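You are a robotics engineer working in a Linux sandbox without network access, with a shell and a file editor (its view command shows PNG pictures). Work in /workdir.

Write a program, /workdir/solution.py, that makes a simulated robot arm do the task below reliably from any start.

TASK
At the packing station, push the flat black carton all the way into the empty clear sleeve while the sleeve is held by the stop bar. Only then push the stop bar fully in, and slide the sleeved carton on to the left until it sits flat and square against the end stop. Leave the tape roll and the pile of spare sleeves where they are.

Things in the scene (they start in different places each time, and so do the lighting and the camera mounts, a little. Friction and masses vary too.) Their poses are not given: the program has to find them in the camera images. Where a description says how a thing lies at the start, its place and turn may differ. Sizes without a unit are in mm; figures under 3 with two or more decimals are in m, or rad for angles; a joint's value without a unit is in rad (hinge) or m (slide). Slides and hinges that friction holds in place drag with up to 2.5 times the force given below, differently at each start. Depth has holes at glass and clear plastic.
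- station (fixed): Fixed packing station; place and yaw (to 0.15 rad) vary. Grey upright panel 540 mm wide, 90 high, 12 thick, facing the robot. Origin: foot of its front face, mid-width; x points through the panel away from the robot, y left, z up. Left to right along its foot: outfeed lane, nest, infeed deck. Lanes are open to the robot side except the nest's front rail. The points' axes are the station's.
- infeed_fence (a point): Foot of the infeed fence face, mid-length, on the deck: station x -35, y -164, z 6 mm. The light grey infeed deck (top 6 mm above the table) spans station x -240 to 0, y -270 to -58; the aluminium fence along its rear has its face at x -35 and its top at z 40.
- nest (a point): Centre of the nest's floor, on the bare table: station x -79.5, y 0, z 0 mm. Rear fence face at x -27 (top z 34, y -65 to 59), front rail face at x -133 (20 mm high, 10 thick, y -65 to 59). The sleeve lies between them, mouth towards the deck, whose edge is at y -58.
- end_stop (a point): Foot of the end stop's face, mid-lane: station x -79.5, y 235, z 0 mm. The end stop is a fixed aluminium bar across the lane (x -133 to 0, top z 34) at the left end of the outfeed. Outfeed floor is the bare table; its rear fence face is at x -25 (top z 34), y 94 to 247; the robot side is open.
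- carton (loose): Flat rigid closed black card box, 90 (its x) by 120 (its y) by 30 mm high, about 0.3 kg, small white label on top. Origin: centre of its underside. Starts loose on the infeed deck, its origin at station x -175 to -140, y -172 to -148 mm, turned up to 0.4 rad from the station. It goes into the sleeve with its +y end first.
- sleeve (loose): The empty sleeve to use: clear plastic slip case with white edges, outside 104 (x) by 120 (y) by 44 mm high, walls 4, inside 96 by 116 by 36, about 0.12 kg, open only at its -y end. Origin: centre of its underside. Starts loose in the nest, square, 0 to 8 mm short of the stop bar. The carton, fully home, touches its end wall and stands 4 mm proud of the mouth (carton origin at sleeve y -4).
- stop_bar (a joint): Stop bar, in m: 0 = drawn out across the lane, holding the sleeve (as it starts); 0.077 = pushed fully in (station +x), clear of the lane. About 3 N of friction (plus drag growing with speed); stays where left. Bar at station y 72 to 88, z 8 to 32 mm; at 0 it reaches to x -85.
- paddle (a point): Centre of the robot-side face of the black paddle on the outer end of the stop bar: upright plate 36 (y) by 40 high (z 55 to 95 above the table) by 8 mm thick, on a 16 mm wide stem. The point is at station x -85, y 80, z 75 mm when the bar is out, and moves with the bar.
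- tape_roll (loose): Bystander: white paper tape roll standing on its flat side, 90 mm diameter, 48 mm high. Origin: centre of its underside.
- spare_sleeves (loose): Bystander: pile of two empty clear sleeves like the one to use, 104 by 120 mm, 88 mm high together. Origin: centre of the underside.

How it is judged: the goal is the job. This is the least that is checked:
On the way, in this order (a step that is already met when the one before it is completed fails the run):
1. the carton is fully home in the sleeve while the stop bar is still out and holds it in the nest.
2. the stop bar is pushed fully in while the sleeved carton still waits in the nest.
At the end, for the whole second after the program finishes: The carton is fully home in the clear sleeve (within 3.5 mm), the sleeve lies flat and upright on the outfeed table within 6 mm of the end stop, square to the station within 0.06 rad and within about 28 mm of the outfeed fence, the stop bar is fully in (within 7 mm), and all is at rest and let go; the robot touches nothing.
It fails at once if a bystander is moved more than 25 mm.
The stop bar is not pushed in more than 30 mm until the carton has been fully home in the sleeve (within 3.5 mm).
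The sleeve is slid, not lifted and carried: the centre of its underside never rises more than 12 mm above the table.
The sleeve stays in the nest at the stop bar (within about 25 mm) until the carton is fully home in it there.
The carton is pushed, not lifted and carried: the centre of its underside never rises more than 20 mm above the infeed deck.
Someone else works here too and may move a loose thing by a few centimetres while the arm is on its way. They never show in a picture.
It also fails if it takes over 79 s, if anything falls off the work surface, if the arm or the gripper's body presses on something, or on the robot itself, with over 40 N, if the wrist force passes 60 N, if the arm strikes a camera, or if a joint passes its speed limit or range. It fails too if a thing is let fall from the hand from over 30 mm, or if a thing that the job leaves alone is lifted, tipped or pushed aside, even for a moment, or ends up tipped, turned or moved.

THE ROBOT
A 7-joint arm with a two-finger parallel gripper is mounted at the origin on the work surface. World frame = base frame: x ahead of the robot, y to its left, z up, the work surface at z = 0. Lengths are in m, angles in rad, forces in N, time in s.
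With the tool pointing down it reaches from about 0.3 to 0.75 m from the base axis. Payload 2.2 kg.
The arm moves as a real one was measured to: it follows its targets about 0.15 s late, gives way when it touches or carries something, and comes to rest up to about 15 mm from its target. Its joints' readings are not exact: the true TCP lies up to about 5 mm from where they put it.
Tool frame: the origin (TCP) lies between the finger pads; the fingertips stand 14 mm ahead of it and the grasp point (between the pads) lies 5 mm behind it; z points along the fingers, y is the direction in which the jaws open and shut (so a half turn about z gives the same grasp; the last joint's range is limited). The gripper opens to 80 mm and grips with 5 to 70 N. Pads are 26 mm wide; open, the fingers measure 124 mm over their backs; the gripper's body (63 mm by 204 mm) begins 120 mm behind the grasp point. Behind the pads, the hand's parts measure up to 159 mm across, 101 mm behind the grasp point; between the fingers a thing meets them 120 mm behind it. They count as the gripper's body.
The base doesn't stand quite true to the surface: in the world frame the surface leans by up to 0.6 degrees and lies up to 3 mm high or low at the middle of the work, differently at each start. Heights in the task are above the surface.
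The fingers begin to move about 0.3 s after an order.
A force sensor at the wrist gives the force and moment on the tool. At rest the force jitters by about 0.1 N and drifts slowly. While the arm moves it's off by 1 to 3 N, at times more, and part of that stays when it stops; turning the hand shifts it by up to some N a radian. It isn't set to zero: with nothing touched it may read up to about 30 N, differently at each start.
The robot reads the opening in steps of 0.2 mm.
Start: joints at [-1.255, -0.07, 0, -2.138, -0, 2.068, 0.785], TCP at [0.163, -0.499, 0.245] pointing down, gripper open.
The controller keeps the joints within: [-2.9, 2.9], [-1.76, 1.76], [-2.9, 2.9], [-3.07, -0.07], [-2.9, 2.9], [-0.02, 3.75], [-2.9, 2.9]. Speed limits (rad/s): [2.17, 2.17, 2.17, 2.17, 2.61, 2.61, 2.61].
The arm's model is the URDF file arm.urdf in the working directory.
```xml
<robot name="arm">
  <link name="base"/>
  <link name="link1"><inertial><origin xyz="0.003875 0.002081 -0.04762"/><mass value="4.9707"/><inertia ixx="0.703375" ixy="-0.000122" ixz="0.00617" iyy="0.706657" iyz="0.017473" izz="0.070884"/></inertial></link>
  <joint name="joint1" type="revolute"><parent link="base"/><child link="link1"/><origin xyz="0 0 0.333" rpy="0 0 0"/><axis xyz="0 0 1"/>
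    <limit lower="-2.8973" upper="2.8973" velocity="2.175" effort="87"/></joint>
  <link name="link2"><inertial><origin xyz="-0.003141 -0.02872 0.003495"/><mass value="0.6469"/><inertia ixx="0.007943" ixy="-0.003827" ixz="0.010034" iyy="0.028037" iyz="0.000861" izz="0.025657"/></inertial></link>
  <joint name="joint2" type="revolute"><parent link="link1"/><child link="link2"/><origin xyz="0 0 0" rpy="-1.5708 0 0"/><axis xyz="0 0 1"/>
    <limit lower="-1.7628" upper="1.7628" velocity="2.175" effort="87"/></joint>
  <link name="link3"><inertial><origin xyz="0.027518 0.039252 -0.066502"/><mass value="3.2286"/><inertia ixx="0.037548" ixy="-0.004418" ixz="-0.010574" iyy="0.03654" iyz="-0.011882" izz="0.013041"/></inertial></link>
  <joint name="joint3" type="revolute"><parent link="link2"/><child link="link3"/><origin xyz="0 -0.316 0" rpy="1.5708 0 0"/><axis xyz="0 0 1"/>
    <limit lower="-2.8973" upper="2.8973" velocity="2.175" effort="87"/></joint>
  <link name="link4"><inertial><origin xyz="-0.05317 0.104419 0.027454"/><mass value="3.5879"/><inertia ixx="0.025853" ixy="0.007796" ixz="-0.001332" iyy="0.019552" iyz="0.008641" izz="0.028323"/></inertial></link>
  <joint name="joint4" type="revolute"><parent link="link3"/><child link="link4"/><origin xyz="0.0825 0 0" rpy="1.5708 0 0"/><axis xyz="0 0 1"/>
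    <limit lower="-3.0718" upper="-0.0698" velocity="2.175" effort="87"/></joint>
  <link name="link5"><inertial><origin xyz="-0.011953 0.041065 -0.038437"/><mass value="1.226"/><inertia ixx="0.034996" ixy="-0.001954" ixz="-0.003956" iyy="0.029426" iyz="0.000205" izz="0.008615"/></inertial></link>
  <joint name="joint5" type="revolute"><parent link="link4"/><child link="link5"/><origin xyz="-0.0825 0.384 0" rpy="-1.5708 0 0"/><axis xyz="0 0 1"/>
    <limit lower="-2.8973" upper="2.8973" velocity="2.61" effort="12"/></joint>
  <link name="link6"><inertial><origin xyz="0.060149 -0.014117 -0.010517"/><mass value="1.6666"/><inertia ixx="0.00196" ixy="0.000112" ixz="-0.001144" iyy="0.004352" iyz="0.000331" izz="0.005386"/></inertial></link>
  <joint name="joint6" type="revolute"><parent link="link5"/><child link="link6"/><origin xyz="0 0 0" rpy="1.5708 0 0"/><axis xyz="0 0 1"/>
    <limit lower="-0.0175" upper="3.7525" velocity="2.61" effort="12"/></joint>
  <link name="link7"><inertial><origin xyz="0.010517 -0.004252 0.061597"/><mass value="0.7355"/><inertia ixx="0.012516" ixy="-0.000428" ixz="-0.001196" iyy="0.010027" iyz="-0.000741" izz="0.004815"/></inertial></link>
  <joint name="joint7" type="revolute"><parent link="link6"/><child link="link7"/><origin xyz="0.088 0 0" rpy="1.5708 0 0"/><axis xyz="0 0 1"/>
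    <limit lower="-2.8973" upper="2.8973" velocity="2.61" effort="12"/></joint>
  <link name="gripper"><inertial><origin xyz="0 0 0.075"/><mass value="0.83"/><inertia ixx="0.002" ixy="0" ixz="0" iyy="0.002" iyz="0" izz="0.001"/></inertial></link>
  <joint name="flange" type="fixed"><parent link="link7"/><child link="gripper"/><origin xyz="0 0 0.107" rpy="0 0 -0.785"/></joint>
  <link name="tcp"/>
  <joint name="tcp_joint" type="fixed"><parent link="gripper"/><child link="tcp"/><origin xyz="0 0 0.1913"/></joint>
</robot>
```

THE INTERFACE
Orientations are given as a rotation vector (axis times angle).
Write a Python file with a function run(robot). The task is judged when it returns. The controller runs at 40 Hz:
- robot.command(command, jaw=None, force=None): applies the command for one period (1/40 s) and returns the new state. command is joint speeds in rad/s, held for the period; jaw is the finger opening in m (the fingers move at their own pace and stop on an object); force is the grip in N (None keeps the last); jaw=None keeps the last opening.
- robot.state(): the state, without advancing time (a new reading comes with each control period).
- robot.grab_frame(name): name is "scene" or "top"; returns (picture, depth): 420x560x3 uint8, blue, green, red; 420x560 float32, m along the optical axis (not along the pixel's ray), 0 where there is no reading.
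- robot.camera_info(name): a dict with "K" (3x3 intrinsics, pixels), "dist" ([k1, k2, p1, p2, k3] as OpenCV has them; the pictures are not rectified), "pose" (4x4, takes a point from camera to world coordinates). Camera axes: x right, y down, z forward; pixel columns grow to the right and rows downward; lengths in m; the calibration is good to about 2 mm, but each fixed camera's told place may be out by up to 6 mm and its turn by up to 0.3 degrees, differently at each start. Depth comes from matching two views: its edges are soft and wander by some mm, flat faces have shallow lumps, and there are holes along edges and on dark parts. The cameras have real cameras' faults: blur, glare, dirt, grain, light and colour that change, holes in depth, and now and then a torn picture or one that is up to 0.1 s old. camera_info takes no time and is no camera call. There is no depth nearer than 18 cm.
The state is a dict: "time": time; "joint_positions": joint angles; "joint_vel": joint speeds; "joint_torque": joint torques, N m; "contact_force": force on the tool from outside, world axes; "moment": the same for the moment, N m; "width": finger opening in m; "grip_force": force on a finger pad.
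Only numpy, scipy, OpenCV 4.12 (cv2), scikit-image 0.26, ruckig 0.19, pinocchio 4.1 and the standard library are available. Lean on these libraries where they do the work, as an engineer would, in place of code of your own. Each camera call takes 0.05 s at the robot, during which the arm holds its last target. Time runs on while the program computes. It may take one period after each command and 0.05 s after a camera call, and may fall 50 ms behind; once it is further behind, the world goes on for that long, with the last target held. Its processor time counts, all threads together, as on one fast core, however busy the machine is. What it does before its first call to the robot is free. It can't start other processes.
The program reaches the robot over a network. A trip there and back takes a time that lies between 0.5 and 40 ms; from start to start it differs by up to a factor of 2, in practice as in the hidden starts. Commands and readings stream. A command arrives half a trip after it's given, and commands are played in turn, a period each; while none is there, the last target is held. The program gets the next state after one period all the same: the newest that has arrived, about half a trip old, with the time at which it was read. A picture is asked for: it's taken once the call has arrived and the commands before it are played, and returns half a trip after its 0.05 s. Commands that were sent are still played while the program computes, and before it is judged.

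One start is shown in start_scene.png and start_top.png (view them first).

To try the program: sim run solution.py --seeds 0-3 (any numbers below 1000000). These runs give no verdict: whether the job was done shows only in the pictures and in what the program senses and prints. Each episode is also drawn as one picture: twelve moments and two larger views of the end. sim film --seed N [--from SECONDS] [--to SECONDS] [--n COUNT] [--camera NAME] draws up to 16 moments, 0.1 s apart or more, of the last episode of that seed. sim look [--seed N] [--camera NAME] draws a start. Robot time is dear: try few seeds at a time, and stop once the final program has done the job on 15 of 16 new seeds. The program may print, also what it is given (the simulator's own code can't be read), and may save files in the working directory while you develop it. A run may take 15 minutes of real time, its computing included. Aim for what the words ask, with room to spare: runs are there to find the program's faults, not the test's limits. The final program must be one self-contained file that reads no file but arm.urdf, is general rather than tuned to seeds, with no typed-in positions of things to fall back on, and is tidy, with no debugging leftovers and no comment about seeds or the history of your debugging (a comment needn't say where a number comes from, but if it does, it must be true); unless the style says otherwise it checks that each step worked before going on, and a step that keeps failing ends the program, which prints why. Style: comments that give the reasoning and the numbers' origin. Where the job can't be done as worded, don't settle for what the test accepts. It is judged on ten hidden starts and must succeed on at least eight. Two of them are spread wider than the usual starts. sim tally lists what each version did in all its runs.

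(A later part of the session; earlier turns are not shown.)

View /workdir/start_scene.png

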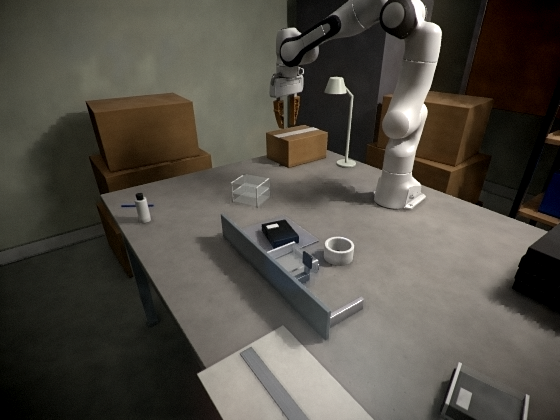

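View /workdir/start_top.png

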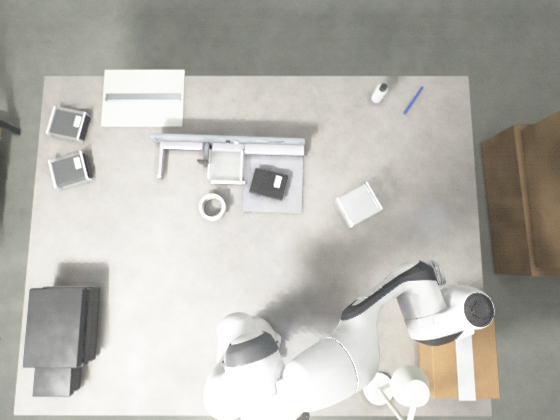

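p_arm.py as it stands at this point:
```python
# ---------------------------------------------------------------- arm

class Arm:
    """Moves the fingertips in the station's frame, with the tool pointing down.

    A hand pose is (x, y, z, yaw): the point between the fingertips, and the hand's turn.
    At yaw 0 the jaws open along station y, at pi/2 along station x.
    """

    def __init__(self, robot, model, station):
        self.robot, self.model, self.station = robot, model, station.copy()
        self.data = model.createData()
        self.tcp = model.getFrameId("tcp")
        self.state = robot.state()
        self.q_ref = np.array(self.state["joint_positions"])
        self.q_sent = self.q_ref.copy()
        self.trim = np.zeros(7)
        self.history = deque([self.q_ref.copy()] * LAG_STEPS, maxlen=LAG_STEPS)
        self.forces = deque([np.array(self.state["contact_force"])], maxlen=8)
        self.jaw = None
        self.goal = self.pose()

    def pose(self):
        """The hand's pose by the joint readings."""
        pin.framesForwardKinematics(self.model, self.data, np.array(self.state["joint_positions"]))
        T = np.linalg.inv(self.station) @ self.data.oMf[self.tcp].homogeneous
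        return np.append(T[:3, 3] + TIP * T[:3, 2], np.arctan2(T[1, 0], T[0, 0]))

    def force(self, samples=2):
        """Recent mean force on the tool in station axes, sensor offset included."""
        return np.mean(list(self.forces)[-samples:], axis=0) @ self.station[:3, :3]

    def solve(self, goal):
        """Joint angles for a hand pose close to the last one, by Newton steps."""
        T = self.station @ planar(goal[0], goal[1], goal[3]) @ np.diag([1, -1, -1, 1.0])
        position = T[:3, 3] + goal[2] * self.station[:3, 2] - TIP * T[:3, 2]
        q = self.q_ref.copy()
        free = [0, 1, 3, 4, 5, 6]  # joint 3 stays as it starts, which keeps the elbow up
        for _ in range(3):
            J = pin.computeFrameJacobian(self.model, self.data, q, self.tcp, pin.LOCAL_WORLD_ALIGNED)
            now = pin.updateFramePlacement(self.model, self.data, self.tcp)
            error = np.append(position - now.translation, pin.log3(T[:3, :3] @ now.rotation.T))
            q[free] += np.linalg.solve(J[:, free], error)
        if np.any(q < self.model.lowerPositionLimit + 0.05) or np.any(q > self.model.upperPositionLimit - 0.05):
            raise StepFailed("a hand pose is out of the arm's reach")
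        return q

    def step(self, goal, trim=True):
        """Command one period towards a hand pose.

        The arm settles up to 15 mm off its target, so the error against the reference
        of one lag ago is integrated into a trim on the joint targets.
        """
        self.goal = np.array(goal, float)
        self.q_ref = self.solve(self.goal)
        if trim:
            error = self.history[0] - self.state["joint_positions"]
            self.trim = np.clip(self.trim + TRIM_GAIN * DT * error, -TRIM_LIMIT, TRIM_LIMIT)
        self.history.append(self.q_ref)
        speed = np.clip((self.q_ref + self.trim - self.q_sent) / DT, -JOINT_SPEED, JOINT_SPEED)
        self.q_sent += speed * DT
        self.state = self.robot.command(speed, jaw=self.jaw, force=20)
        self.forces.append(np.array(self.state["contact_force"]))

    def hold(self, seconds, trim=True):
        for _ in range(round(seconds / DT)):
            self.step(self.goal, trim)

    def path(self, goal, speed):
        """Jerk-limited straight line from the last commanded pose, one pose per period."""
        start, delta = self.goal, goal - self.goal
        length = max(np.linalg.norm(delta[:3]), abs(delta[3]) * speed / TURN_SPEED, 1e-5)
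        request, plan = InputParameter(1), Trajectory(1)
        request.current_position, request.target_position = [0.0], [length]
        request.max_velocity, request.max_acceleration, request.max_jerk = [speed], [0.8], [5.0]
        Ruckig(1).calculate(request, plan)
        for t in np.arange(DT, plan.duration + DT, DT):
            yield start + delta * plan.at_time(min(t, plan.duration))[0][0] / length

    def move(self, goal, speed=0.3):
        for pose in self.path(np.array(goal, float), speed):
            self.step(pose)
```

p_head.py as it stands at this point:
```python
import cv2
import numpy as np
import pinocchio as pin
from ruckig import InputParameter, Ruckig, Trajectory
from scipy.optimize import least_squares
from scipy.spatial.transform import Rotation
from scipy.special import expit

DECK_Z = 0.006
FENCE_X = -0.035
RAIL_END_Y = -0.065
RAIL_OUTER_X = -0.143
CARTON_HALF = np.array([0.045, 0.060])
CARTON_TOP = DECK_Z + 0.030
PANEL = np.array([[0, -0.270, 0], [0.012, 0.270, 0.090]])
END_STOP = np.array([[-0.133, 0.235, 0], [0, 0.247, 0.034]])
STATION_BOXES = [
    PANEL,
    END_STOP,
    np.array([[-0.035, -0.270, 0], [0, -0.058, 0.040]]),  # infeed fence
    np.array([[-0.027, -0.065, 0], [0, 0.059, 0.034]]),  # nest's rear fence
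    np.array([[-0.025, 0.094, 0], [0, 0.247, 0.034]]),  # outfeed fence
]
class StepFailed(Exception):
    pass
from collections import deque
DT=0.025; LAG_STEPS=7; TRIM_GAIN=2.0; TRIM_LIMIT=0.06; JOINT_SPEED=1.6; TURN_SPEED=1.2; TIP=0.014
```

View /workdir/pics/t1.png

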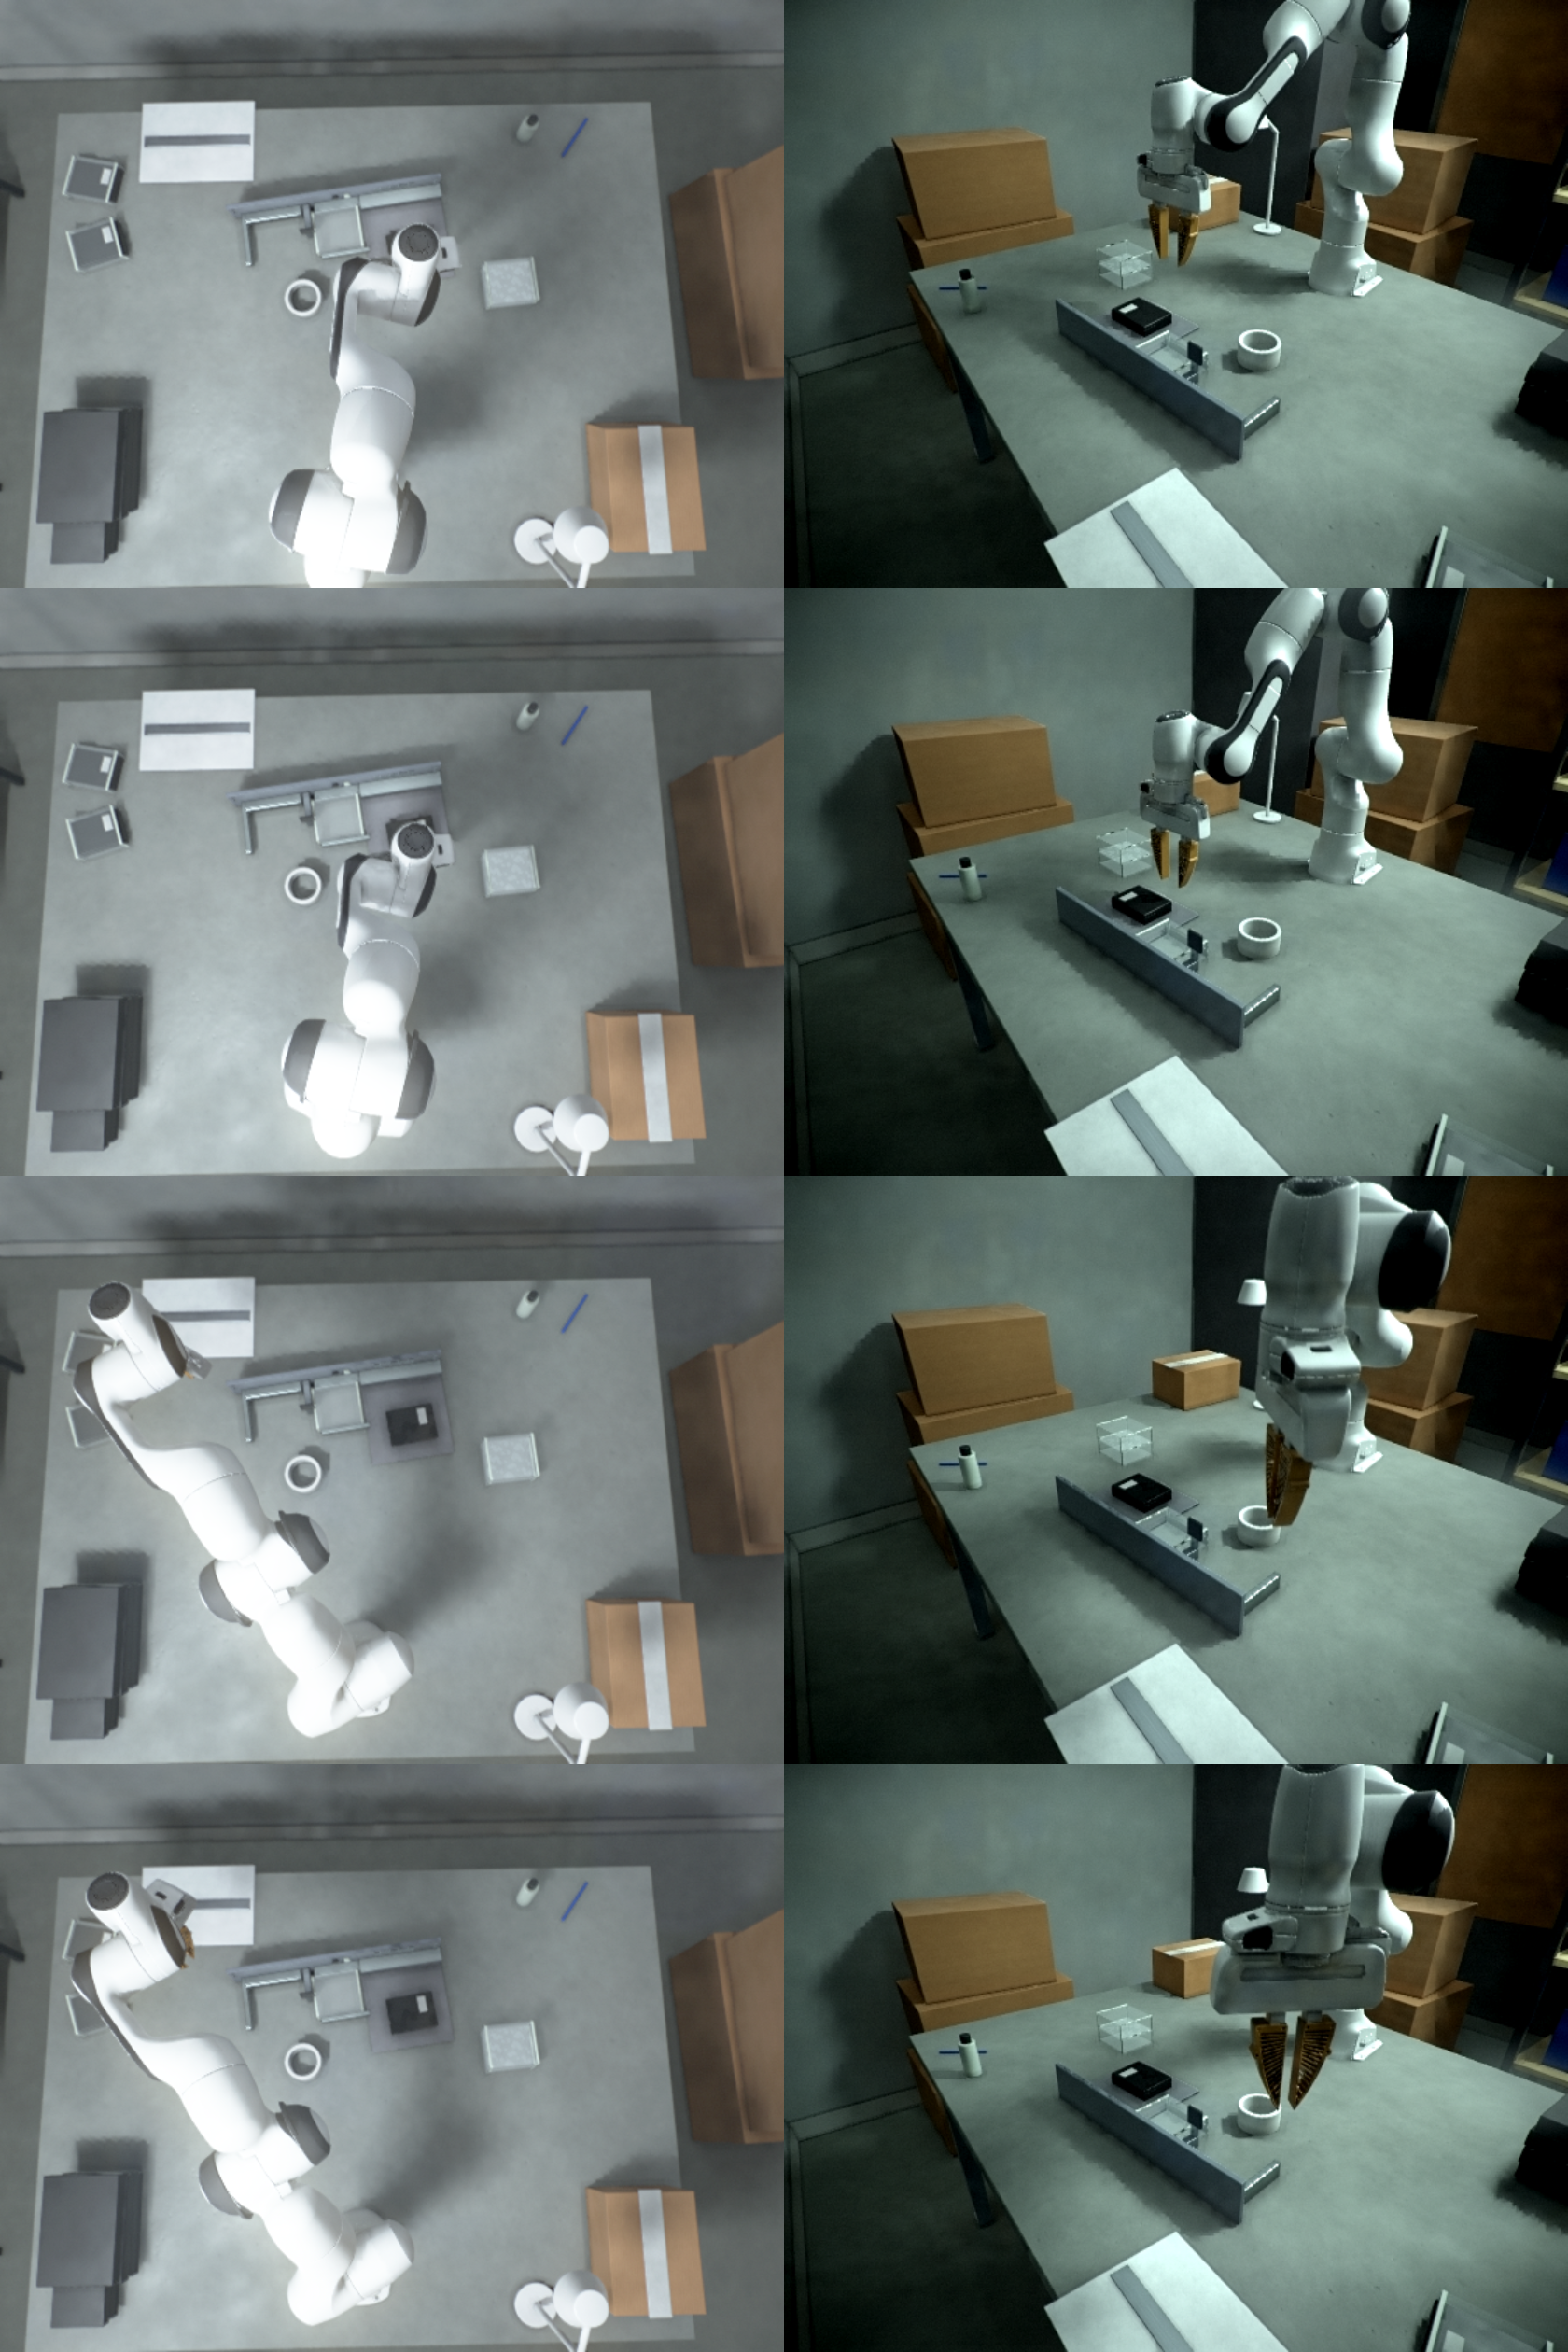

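```bash
cd /workdir; cat > id.py <<'E'
import pickle,numpy as np,cv2
from scipy.signal import savgol_filter as sg
L,fr=pickle.load(open('data/t1.pkl','rb'))
np.set_printoptions(precision=4,suppress=True,linewidth=200)
q=L[:,19:26];s=L[:,26:33]+L[:,12:19]
v=sg(q,7,2,deriv=1,delta=.025,axis=0);a=sg(q,11,3,deriv=2,delta=.025,axis=0)
for j in range(7):
  m=np.abs(v[:,j])>.02
  if m.sum()<10: continue
  A=np.c_[np.sign(v[:,j]),v[:,j],a[:,j],np.ones(len(q))][m];b=(s-q)[m,j]
  x=np.linalg.lstsq(A,b,rcond=None)[0];print(j,m.sum(),x,np.std(A@x-b))
im=np.full((1400,1800,3),255,np.uint8)
for j in range(7):
  y0=100+200*j;cv2.line(im,(0,y0),(1800,y0),(200,200,200))
  for d,c in(((s-q)[:,j]-.12*v[:,j],(0,0,255)),(np.clip(v[:,j]*.2,-.04,.04),(255,0,0))):
    cv2.polylines(im,[np.c_[np.arange(len(q))*2,y0-d*2000].astype(np.int32)],False,c)
cv2.imwrite('pics/id.png',im)
cv2.imwrite('pics/fing.png',np.hstack([cv2.resize(cv2.convertScaleAbs(fr[i][1][0][170:290,320:420],alpha=2),None,fx=7,fy=7,interpolation=cv2.INTER_CUBIC) for i in(2,3)]))
E
python3 id.py
```

View /workdir/pics/id.png

View /workdir/pics/fing.png

```text
0 420 [ 0.0166  0.156   0.0073 -0.0001] 0.005457337995019815
1 520 [ 0.019   0.1801  0.02   -0.0032] 0.011366274133716606
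2 179 [ 0.0281 -0.3036  0.0344 -0.0125] 0.013104453510214858
3 562 [ 0.0176  0.2382  0.0127 -0.0051] 0.01365769564343467
5 424 [ 0.0342  0.1618  0.0141 -0.0064] 0.011212708949828823
6 562 [ 0.0184  0.1924  0.0133 -0.0119] 0.00591390683938744
```

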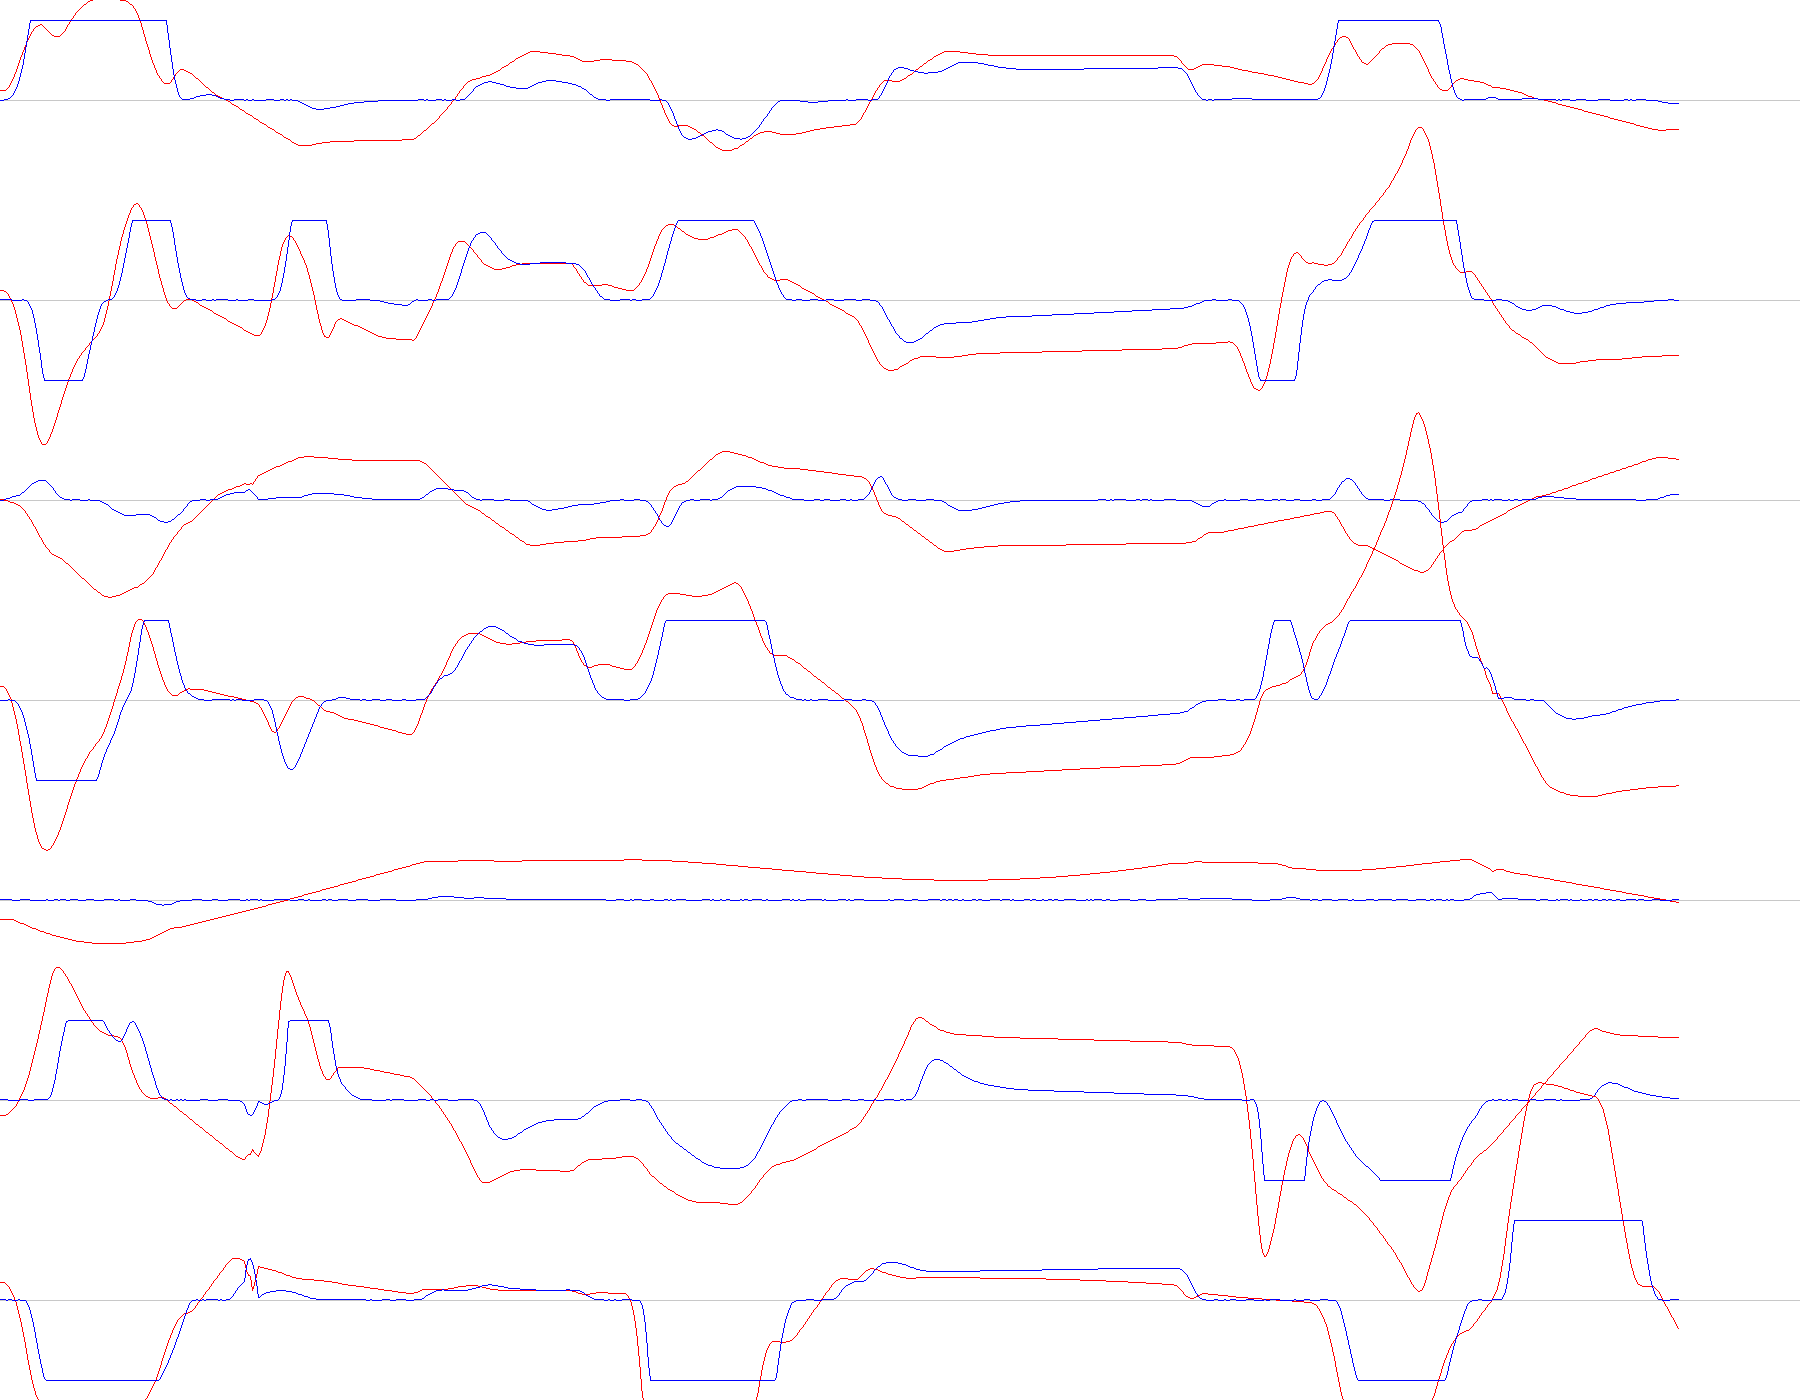

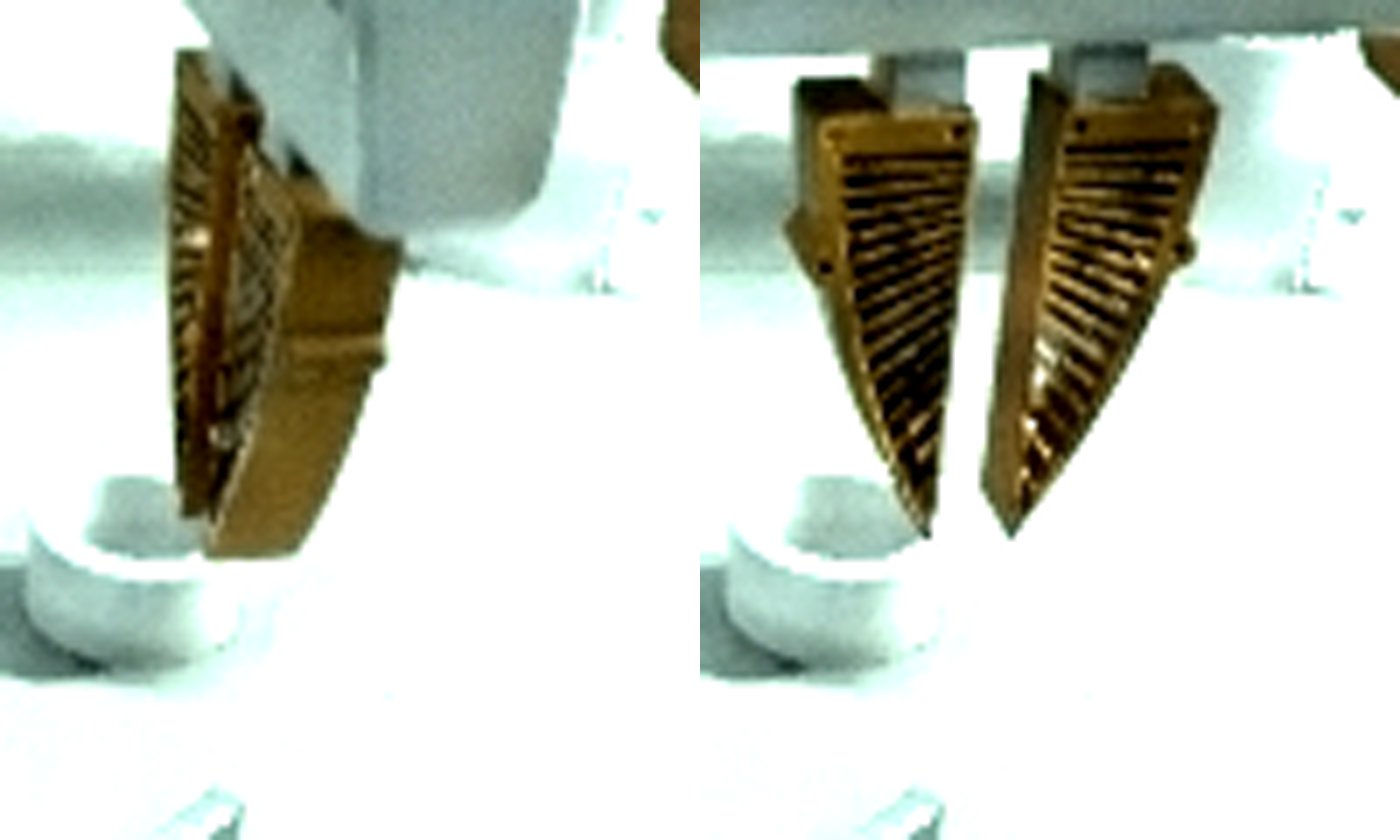

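```bash
cd /workdir; cat > p_head.py <<'E'
"""Sleeve a carton at the packing station, release the stop bar and slide the pack out.

Everything is pushed with the flat sides of the two fingers. The cameras say where to
start each push; the station's own faces (fence, stop bar, end stop) say where it ends,
and the wrist force says when. Lengths are in m, in the station's frame unless noted.
"""
import os
from collections import deque

import cv2
import numpy as np
import pinocchio as pin
from ruckig import InputParameter, Ruckig, Trajectory
from scipy.optimize import least_squares
from scipy.spatial.transform import Rotation
from scipy.special import expit

# Dimensions from the task's description. A box is its [low, high] corners.
DECK_Z = 0.006
DECK = np.array([[-0.240, -0.270], [0, -0.058]])
FENCE_X = -0.035
LANE_X = -0.080
RAIL_END_Y = -0.065
RAIL_OUTER_X = -0.143
BAR_Y = 0.072  # the face that holds the sleeve
BAR_TRAVEL = 0.077
PADDLE = np.array([-0.085, 0.080, 0.075])
PANEL = np.array([[0, -0.270, 0], [0.012, 0.270, 0.090]])
END_STOP = np.array([[-0.133, 0.235, 0], [0, 0.247, 0.034]])
STATION_BOXES = [
    PANEL,
    END_STOP,
    np.array([[FENCE_X, -0.270, 0], [0, -0.058, 0.040]]),  # infeed fence
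    np.array([[-0.027, -0.065, 0], [0, 0.059, 0.034]]),  # nest's rear fence
    np.array([[-0.025, 0.094, 0], [0, 0.247, 0.034]]),  # outfeed fence
]
CARTON_HALF = np.array([0.045, 0.060])
CARTON_TOP = DECK_Z + 0.030
SLEEVE_TOP = 0.044
PACK_LENGTH = 0.124  # the sleeve's 120 mm, and the carton 4 mm proud of it
TIP = 0.014  # fingertips ahead of the TCP
FINGER_HALF = 0.013  # half the pads' width: from the hand's axis to the pushing side

# Arm control. Lag and dead band were fitted to a logged free move; the dead band is set a
# little under the fit, because too much of it would make the joints hunt.
DT = 1 / 40
LAG_STEPS = 7
DEAD_BAND = np.array([0.015, 0.015, 0.015, 0.016, 0.014, 0.026, 0.008])  # rad
P_GAIN = 0.6
I_GAIN = 2.0  # 1/s
TRIM_LIMIT = 0.06  # rad
JOINT_SPEED = 1.6  # rad/s, three quarters of the lowest limit
TURN_SPEED = 1.2  # rad/s

# Pushing.
TRAVEL_Z = 0.130  # 35 mm over the tallest thing at the station, the paddle
PUSH_LIFT = 0.010  # fingertips over the floor: well down the carton's 30 mm side
STANDOFF = 0.015  # gap to a face before pushing it, to cover camera and joint errors
PUSH_SPEED = 0.06
TOUCH_SPEED = 0.025  # for the last stretch, so that meeting a hard stop is gentle
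TOUCH_FORCE = 5.0  # N, over the sensor's 1 to 3 N of error in motion
SEAT_FORCE = 14.0  # N, over three times the pack's weight, so not sliding friction
BAR_FORCE = 18.0  # N, over twice the bar's worst drag of 2.5 x 3 N
ABORT_FORCE = 30.0  # N in any direction, half the wrist's limit
WIDE_JAW = 0.060  # steers the carton by its 120 mm side
NARROW_JAW = 0.024  # still two contacts, and the fingers' backs clear the lane's fences
LOOKOUT = np.array([-0.240, -0.280, TRAVEL_Z])  # hand here: the top camera sees the lane
ATTEMPTS = 3


class StepFailed(Exception):
    """A step could not be done; the message says why."""


E
python3 - <<'E'
s=open('p_arm.py').read()
a=s.index('    def step(');b=s.index('    def path(')
s=s[:a]+'''    def step(self, goal):
        """Command one period towards a hand pose.

        Joint friction leaves the arm up to 15 mm off its target. So each joint's target
        leads by its dead band in the direction it should go, and a PI term removes what
        is left of the error against the reference of one lag ago.
        """
        self.goal = np.array(goal, float)
        q_ref = self.solve(self.goal)
        q_speed, self.q_ref = (q_ref - self.q_ref) / DT, q_ref
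        error = self.history[0] - self.state["joint_positions"]
        self.history.append(q_ref)
        self.trim = np.clip(self.trim + I_GAIN * DT * error, -TRIM_LIMIT, TRIM_LIMIT)
        self.lead += 0.4 * (DEAD_BAND * np.tanh(q_speed / 0.02 + error / 0.004) - self.lead)
        target = q_ref + self.lead + self.trim + P_GAIN * error
        speed = np.clip((target - self.q_sent) / DT, -JOINT_SPEED, JOINT_SPEED)
        self.q_sent += speed * DT
        self.state = self.robot.command(speed, jaw=self.jaw)
        self.forces.append(np.array(self.state["contact_force"]))

    def hold(self, seconds):
        for _ in range(round(seconds / DT)):
            self.step(self.goal)

    def relax(self):
        """Stop pressing: take the present pose as the goal and drop the wound-up trim."""
        self.goal = self.pose()
        self.q_ref = self.solve(self.goal)
        self.history.extend([self.q_ref] * LAG_STEPS)
        self.trim[:] = 0

'''+s[b:]
s=s.replace("        self.trim = np.zeros(7)\n","        self.trim, self.lead = np.zeros(7), np.zeros(7)\n")
a=s.index('    def path(')
s=s[:a]+'''    def path(self, goal, speed, start_speed=0.0, end_speed=0.0):
        """Jerk-limited straight line from the last commanded pose, one pose per period."""
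        start, delta = self.goal, np.array(goal, float) - self.goal
        length = max(np.linalg.norm(delta[:3]), abs(delta[3]) * speed / TURN_SPEED, 1e-5)
        request, plan = InputParameter(1), Trajectory(1)
        request.current_position, request.target_position = [0.0], [length]
        request.current_velocity, request.target_velocity = [start_speed], [end_speed]
        request.max_velocity, request.max_acceleration, request.max_jerk = [speed], [0.8], [5.0]
        Ruckig(1).calculate(request, plan)
        for t in np.arange(DT, plan.duration + DT, DT):
            yield start + delta * plan.at_time(min(t, plan.duration))[0][0] / length

    def move(self, goal, speed=0.3):
        for pose in self.path(goal, speed):
            self.step(pose)

    def travel(self, goal):
        """Straight up to the travel height, then across to above goal."""
        if self.goal[2] < TRAVEL_Z - 0.005:
            self.move([*self.goal[:2], TRAVEL_Z, self.goal[3]], 0.2)
        self.move([goal[0], goal[1], TRAVEL_Z, goal[3]])
        self.hold(0.25)

    def press(self, poses, direction, limit):
        """Follow poses until the hand meets limit N against direction.

        Returns the hand's pose at that moment, or None if the way was free.
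        """
        zero = self.force(8)
        for pose in poses:
            self.step(pose)
            force = self.force() - zero
            if -force @ direction > limit or np.linalg.norm(force) > ABORT_FORCE:
                self.relax()
                return self.goal.copy()
        return None

    def approach(self, contact, direction, speed, margin):
        """Poses to an expected contact: slow from margin before it until well past it."""
        direction = np.append(direction, 0)
        slow_from = contact - margin * direction
        if (slow_from - self.goal) @ direction > 0.004:
            yield from self.path(slow_from, speed, end_speed=TOUCH_SPEED)
        # The arm is soft: the goal must get about 15 mm past a stop to build the force.
        while (self.goal - contact) @ direction < margin + 0.020:
            yield self.goal + TOUCH_SPEED * DT * direction
'''
open('p_arm.py','w').write(s)
E
cat >> p_see.py <<'E'


def pack_span(camera):
    """Where the sleeve and carton begin and end along the lane: (low y, high y), or None.

    Clear plastic gives no depth, so the pack is the run of pixels in the lane that are
    either holes or as high as the carton.
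    """
    depth = camera.depth(3)
    eye, rays = camera.to_station[:3, 3], camera.rays @ camera.to_station[:3, :3].T
    x, y = (eye[:2] + rays[:, :2] * ((CARTON_TOP - eye[2]) / rays[:, 2:])).T
    lane = (np.abs(x - LANE_X) < 0.030) & (np.abs(y) < 0.27)
    hole = depth[lane] == 0
    filled = hole | (eye[2] + rays[lane, 2] * depth[lane] > (DECK_Z + CARTON_TOP) / 2)
    stations = np.arange(-0.26, 0.26, 0.001)
    weights = np.exp(-0.5 * ((y[lane] - stations[:, None]) / 0.0015) ** 2)
    share = lambda mask: weights @ mask / weights.sum(axis=1)
    runs, _ = label(share(filled) > 0.5)
    in_sleeve = runs[(share(hole) > 0.8) & (runs > 0)]
    if len(in_sleeve) < 60:
        return None
    span = stations[runs == np.bincount(in_sleeve).argmax()]
    return span[0], span[-1]
E
sed -i 's/^from scipy.optimize/from scipy.ndimage import label\nfrom scipy.optimize/' p_head.py
cat > p_job.py <<'E'
# ---------------------------------------------------------------- the job

X, Y, Z = np.eye(3)


class Job:
    def __init__(self, robot, model):
        self.top, self.scene = Camera(robot, "top"), Camera(robot, "scene")
        # The two cameras' errors are independent, so their mean is the better estimate.
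        views = np.array([self.top.register(), self.scene.register()])
        station = views.mean(axis=0)
        station[:3, :3] = Rotation.from_matrix(views[:, :3, :3]).mean().as_matrix()
        self.arm = Arm(robot, model, station)

    def report(self, text):
        print(f"{self.arm.state['time']:5.1f} s  {text}")

    def find_carton(self, camera):
        for _ in range(2):
            pose = fit_carton(camera.points(camera.depth(3), camera.to_station))
            if pose is not None:
                return pose
        return None

    def stand_aside(self):
        self.arm.travel([*LOOKOUT, self.arm.goal[3]])

    def set_down(self, x, y, yaw):
        arm = self.arm
        edge = box_distance(np.array([x, y]), *DECK)
        floor = DECK_Z if edge < FINGER_HALF else 0.0
        touch = arm.press(arm.path([x, y, CARTON_TOP + 0.02, yaw], 0.2), -Z, 2 * TOUCH_FORCE)
        if touch is None:
            arm.hold(0.2)
            touch = arm.press(arm.approach(np.array([x, y, floor, yaw]), -Z, PUSH_SPEED, 0.012), -Z, TOUCH_FORCE)
        self.report(f"touch {touch} floor {floor} {x} {y}")
        if touch is None or abs(touch[2] - floor) > 0.016:
            raise StepFailed("the fingers did not land on the deck")
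        if edge < 0:
            arm.correct(Z * (touch[2] - floor))
            touch[2] = floor
        arm.move([x, y, touch[2] + PUSH_LIFT, yaw], 0.05)
        arm.hold(0.3)

    def square_carton(self):
        arm = self.arm
        carton = self.find_carton(self.top)
        self.report(f"carton {carton}")
        arm.jaw = WIDE_JAW
        for _ in range(3):
            start = out_of(carton, [-CARTON_HALF[0] - FINGER_HALF - STANDOFF, 0])
            arm.travel([*start, 0, carton[2]])
            seen = self.find_carton(self.scene)
            self.report(f"carton {seen}")
            if seen is None or np.linalg.norm(seen[:2] - carton[:2]) < 0.006:
                break
            carton = seen
        self.set_down(*start, carton[2])
        self.report(f"carton {self.find_carton(self.scene)}")
        z = arm.goal[2]
        behind = [-CARTON_HALF[0] - FINGER_HALF, 0]
        end = np.array([FENCE_X - 2 * CARTON_HALF[0] - FINGER_HALF, min(carton[1], -0.155), z, 0])

        def poses():
            yield from arm.path([*out_of(carton, behind), z, carton[2]], PUSH_SPEED, 0, TOUCH_SPEED)
            yield from arm.path(end - [0.012, 0, 0, 0], 0.04, TOUCH_SPEED, TOUCH_SPEED)
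            yield from arm.approach(end, X, PUSH_SPEED, 0.012)
        stop = arm.press(poses(), X, SEAT_FORCE)
        self.report(f"fence {stop} {stop - end}")
        arm.move(stop - [0.012, 0, 0, 0], 0.06)
        self.stand_aside()
        carton = self.find_carton(self.top)
        self.report(f"carton {carton} span {pack_span(self.top)}")
        arm.correct(X * (stop[0] - end[0]))
        return carton

    def push_along(self, rear, target):
        arm = self.arm
        arm.jaw = NARROW_JAW
        start = [LANE_X, rear - FINGER_HALF - STANDOFF, 0, np.pi / 2]
        arm.travel(start)
        self.set_down(start[0], start[1], start[3])
        end = np.array([LANE_X, target - FINGER_HALF, arm.goal[2], np.pi / 2])
        stop = arm.press(arm.approach(end, Y, PUSH_SPEED, 0.015), Y, SEAT_FORCE)
        self.report(f"stop {stop} {stop - end}")
        arm.move(stop - [0, 0.012, 0, 0], 0.06)
        self.stand_aside()
        self.report(f"span {pack_span(self.top)}")
        return stop[1] - end[1]

    def push_bar(self):
        arm = self.arm
        arm.jaw = 0.0
        start = np.array([PADDLE[0] - FINGER_HALF - STANDOFF, PADDLE[1], 0.060, 0])
        arm.travel(start)
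        arm.move(start, 0.15)
        arm.hold(0.3)
        end = np.array([PADDLE[0] + BAR_TRAVEL - FINGER_HALF, *start[1:]])
        stop = arm.press(arm.approach(end, X, 0.04, 0.008), X, BAR_FORCE)
        self.report(f"bar {stop} {stop - end}")
        arm.move(stop - [0.03, 0, 0, 0], 0.1)


def run(robot):
    model = pin.buildModelFromUrdf("arm.urdf")
    job = Job(robot, model)
    carton = job.square_carton()
    job.arm.correct(Y * job.push_along(carton[1] - CARTON_HALF[1], BAR_Y - PACK_LENGTH))
    job.push_bar()
    job.push_along(BAR_Y - PACK_LENGTH, END_STOP[0, 1] - PACK_LENGTH)
E
python3 - <<'E'
s=open('/workdir/p_arm.py').read()
s=s.replace('''    def solve(''','''    def correct(self, offset):
        """A touch found a station face offset from where it was expected: move the frame."""
        self.station[:3, 3] += self.station[:3, :3] @ offset
        self.goal[:3] -= offset

    def solve(''')
open('/workdir/p_arm.py','w').write(s)
E
cat > p_dbg.py <<'E'

_run=run
def run(robot):
    import pickle,time
    np.set_printoptions(precision=4,suppress=True)
    log=[];frames=[];st=Arm.step;g=robot.grab_frame;keep={}
    def step(a,goal):
        st(a,goal);log.append(np.r_[a.state['time'],a.goal,a.pose(),a.force(1),a.trim,a.state['joint_positions'],a.q_ref,a.q_sent])
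    Arm.step=step
    dp=Camera.depth
    def depth(c,n):
        d=dp(c,n);frames.append((c.robot.state()['time'],c.name,d,c.to_station,c.robot.last));return d
    Camera.depth=depth
    class W:
        def __getattr__(s,k): return getattr(robot,k)
        def grab_frame(s,n):
            f=g(n);s.last=f[0];return f
    f0=robot.state()['contact_force']
    try: _run(W())
    finally:
        tag='%06d'%(abs(f0[0]*1e5+f0[1]*1e4)%1e6);print('log',tag)
        pickle.dump((np.array(log),frames,{n:robot.camera_info(n) for n in('top','scene')}),open('data/log_%s.pkl'%tag,'wb'))
E
cat > mk.sh <<'E'
(cat p_head.py p_see.py; echo; echo; cat p_arm.py; echo; echo; cat p_job.py) > solution.py; cat solution.py p_dbg.py > dev.py
E
cat > pl.py <<'E'
import pickle,numpy as np,cv2,sys
L,fr,_=pickle.load(open('data/log_%s.pkl'%sys.argv[1],'rb'))
t=L[:,0];W=1900;im=np.full((1300,W,3),255,np.uint8);px=t/t[-1]*(W-1)
e=L[:,5:9]-np.vstack([L[:1,1:5]]*6+[L[:-6,1:5]]);F=L[:,9:12]-L[0,9:12]
for s in range(0,int(t[-1])+1,2):
    x=int(s/t[-1]*(W-1));cv2.line(im,(x,0),(x,1300),(230,230,230));cv2.putText(im,str(s),(x,12),0,.4,(0,0,0))
for y0,D,sc,gr in((200,L[:,5:8]*1e3,.6,100),(620,np.c_[e[:,:3]*1e3,e[:,3]*100],14,5),(1050,F,10,5)):
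    for k in range(-3,4): cv2.line(im,(0,int(y0-k*gr*sc)),(W,int(y0-k*gr*sc)),(200,200,200) if k else (0,0,0));cv2.putText(im,str(k*gr),(0,int(y0-k*gr*sc)),0,.4,(0,0,0))
    for j,c in zip(range(D.shape[1]),((0,0,255),(0,160,0),(255,0,0),(200,0,200))):
        cv2.polylines(im,[np.c_[px,y0-D[:,j]*sc].astype(np.int32)],False,c)
cv2.imwrite('pics/pl.png',im)
E
sh mk.sh; sim run dev.py --seeds 1
```

```text
seed 1: stopped at 5.01 s: the program stopped with an error, or used up its computing time (5.01 s, 0.59 s of it while the program computed)
  peaks (forces smoothed over 0.04 s; joint_speed as a share of its limit): {'wrist_N': 12.71, 'joint_speed': 0.33}
  printed:
    Traceback (most recent call last):
      File "/workdir/dev.py", line 540, in run
        try: _run(W())
             ~~~~^^^^^
      File "/workdir/dev.py", line 518, in run
        carton = job.square_carton()
      File "/workdir/dev.py", line 469, in square_carton
        self.set_down(*start, carton[2])
        ~~~~~~~~~~~~~^^^^^^^^^^^^^^^^^^^
      File "/workdir/dev.py", line 449, in set_down
        raise StepFailed("the fingers did not land on the deck")
    program.StepFailed: the fingers did not land on the deck
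      1.1 s  carton [-0.1551 -0.1716  0.0335]
      3.7 s  carton [-0.1554 -0.1707  0.04  ]
      5.0 s  touch [-0.2117 -0.1809  0.0677  0.0225] floor 0.006 -0.2280317684055775 -0.17402956203097916
    log 020074
seed 1 drawn, picture: /workdir/pics/film_8_1.png
1 run
```

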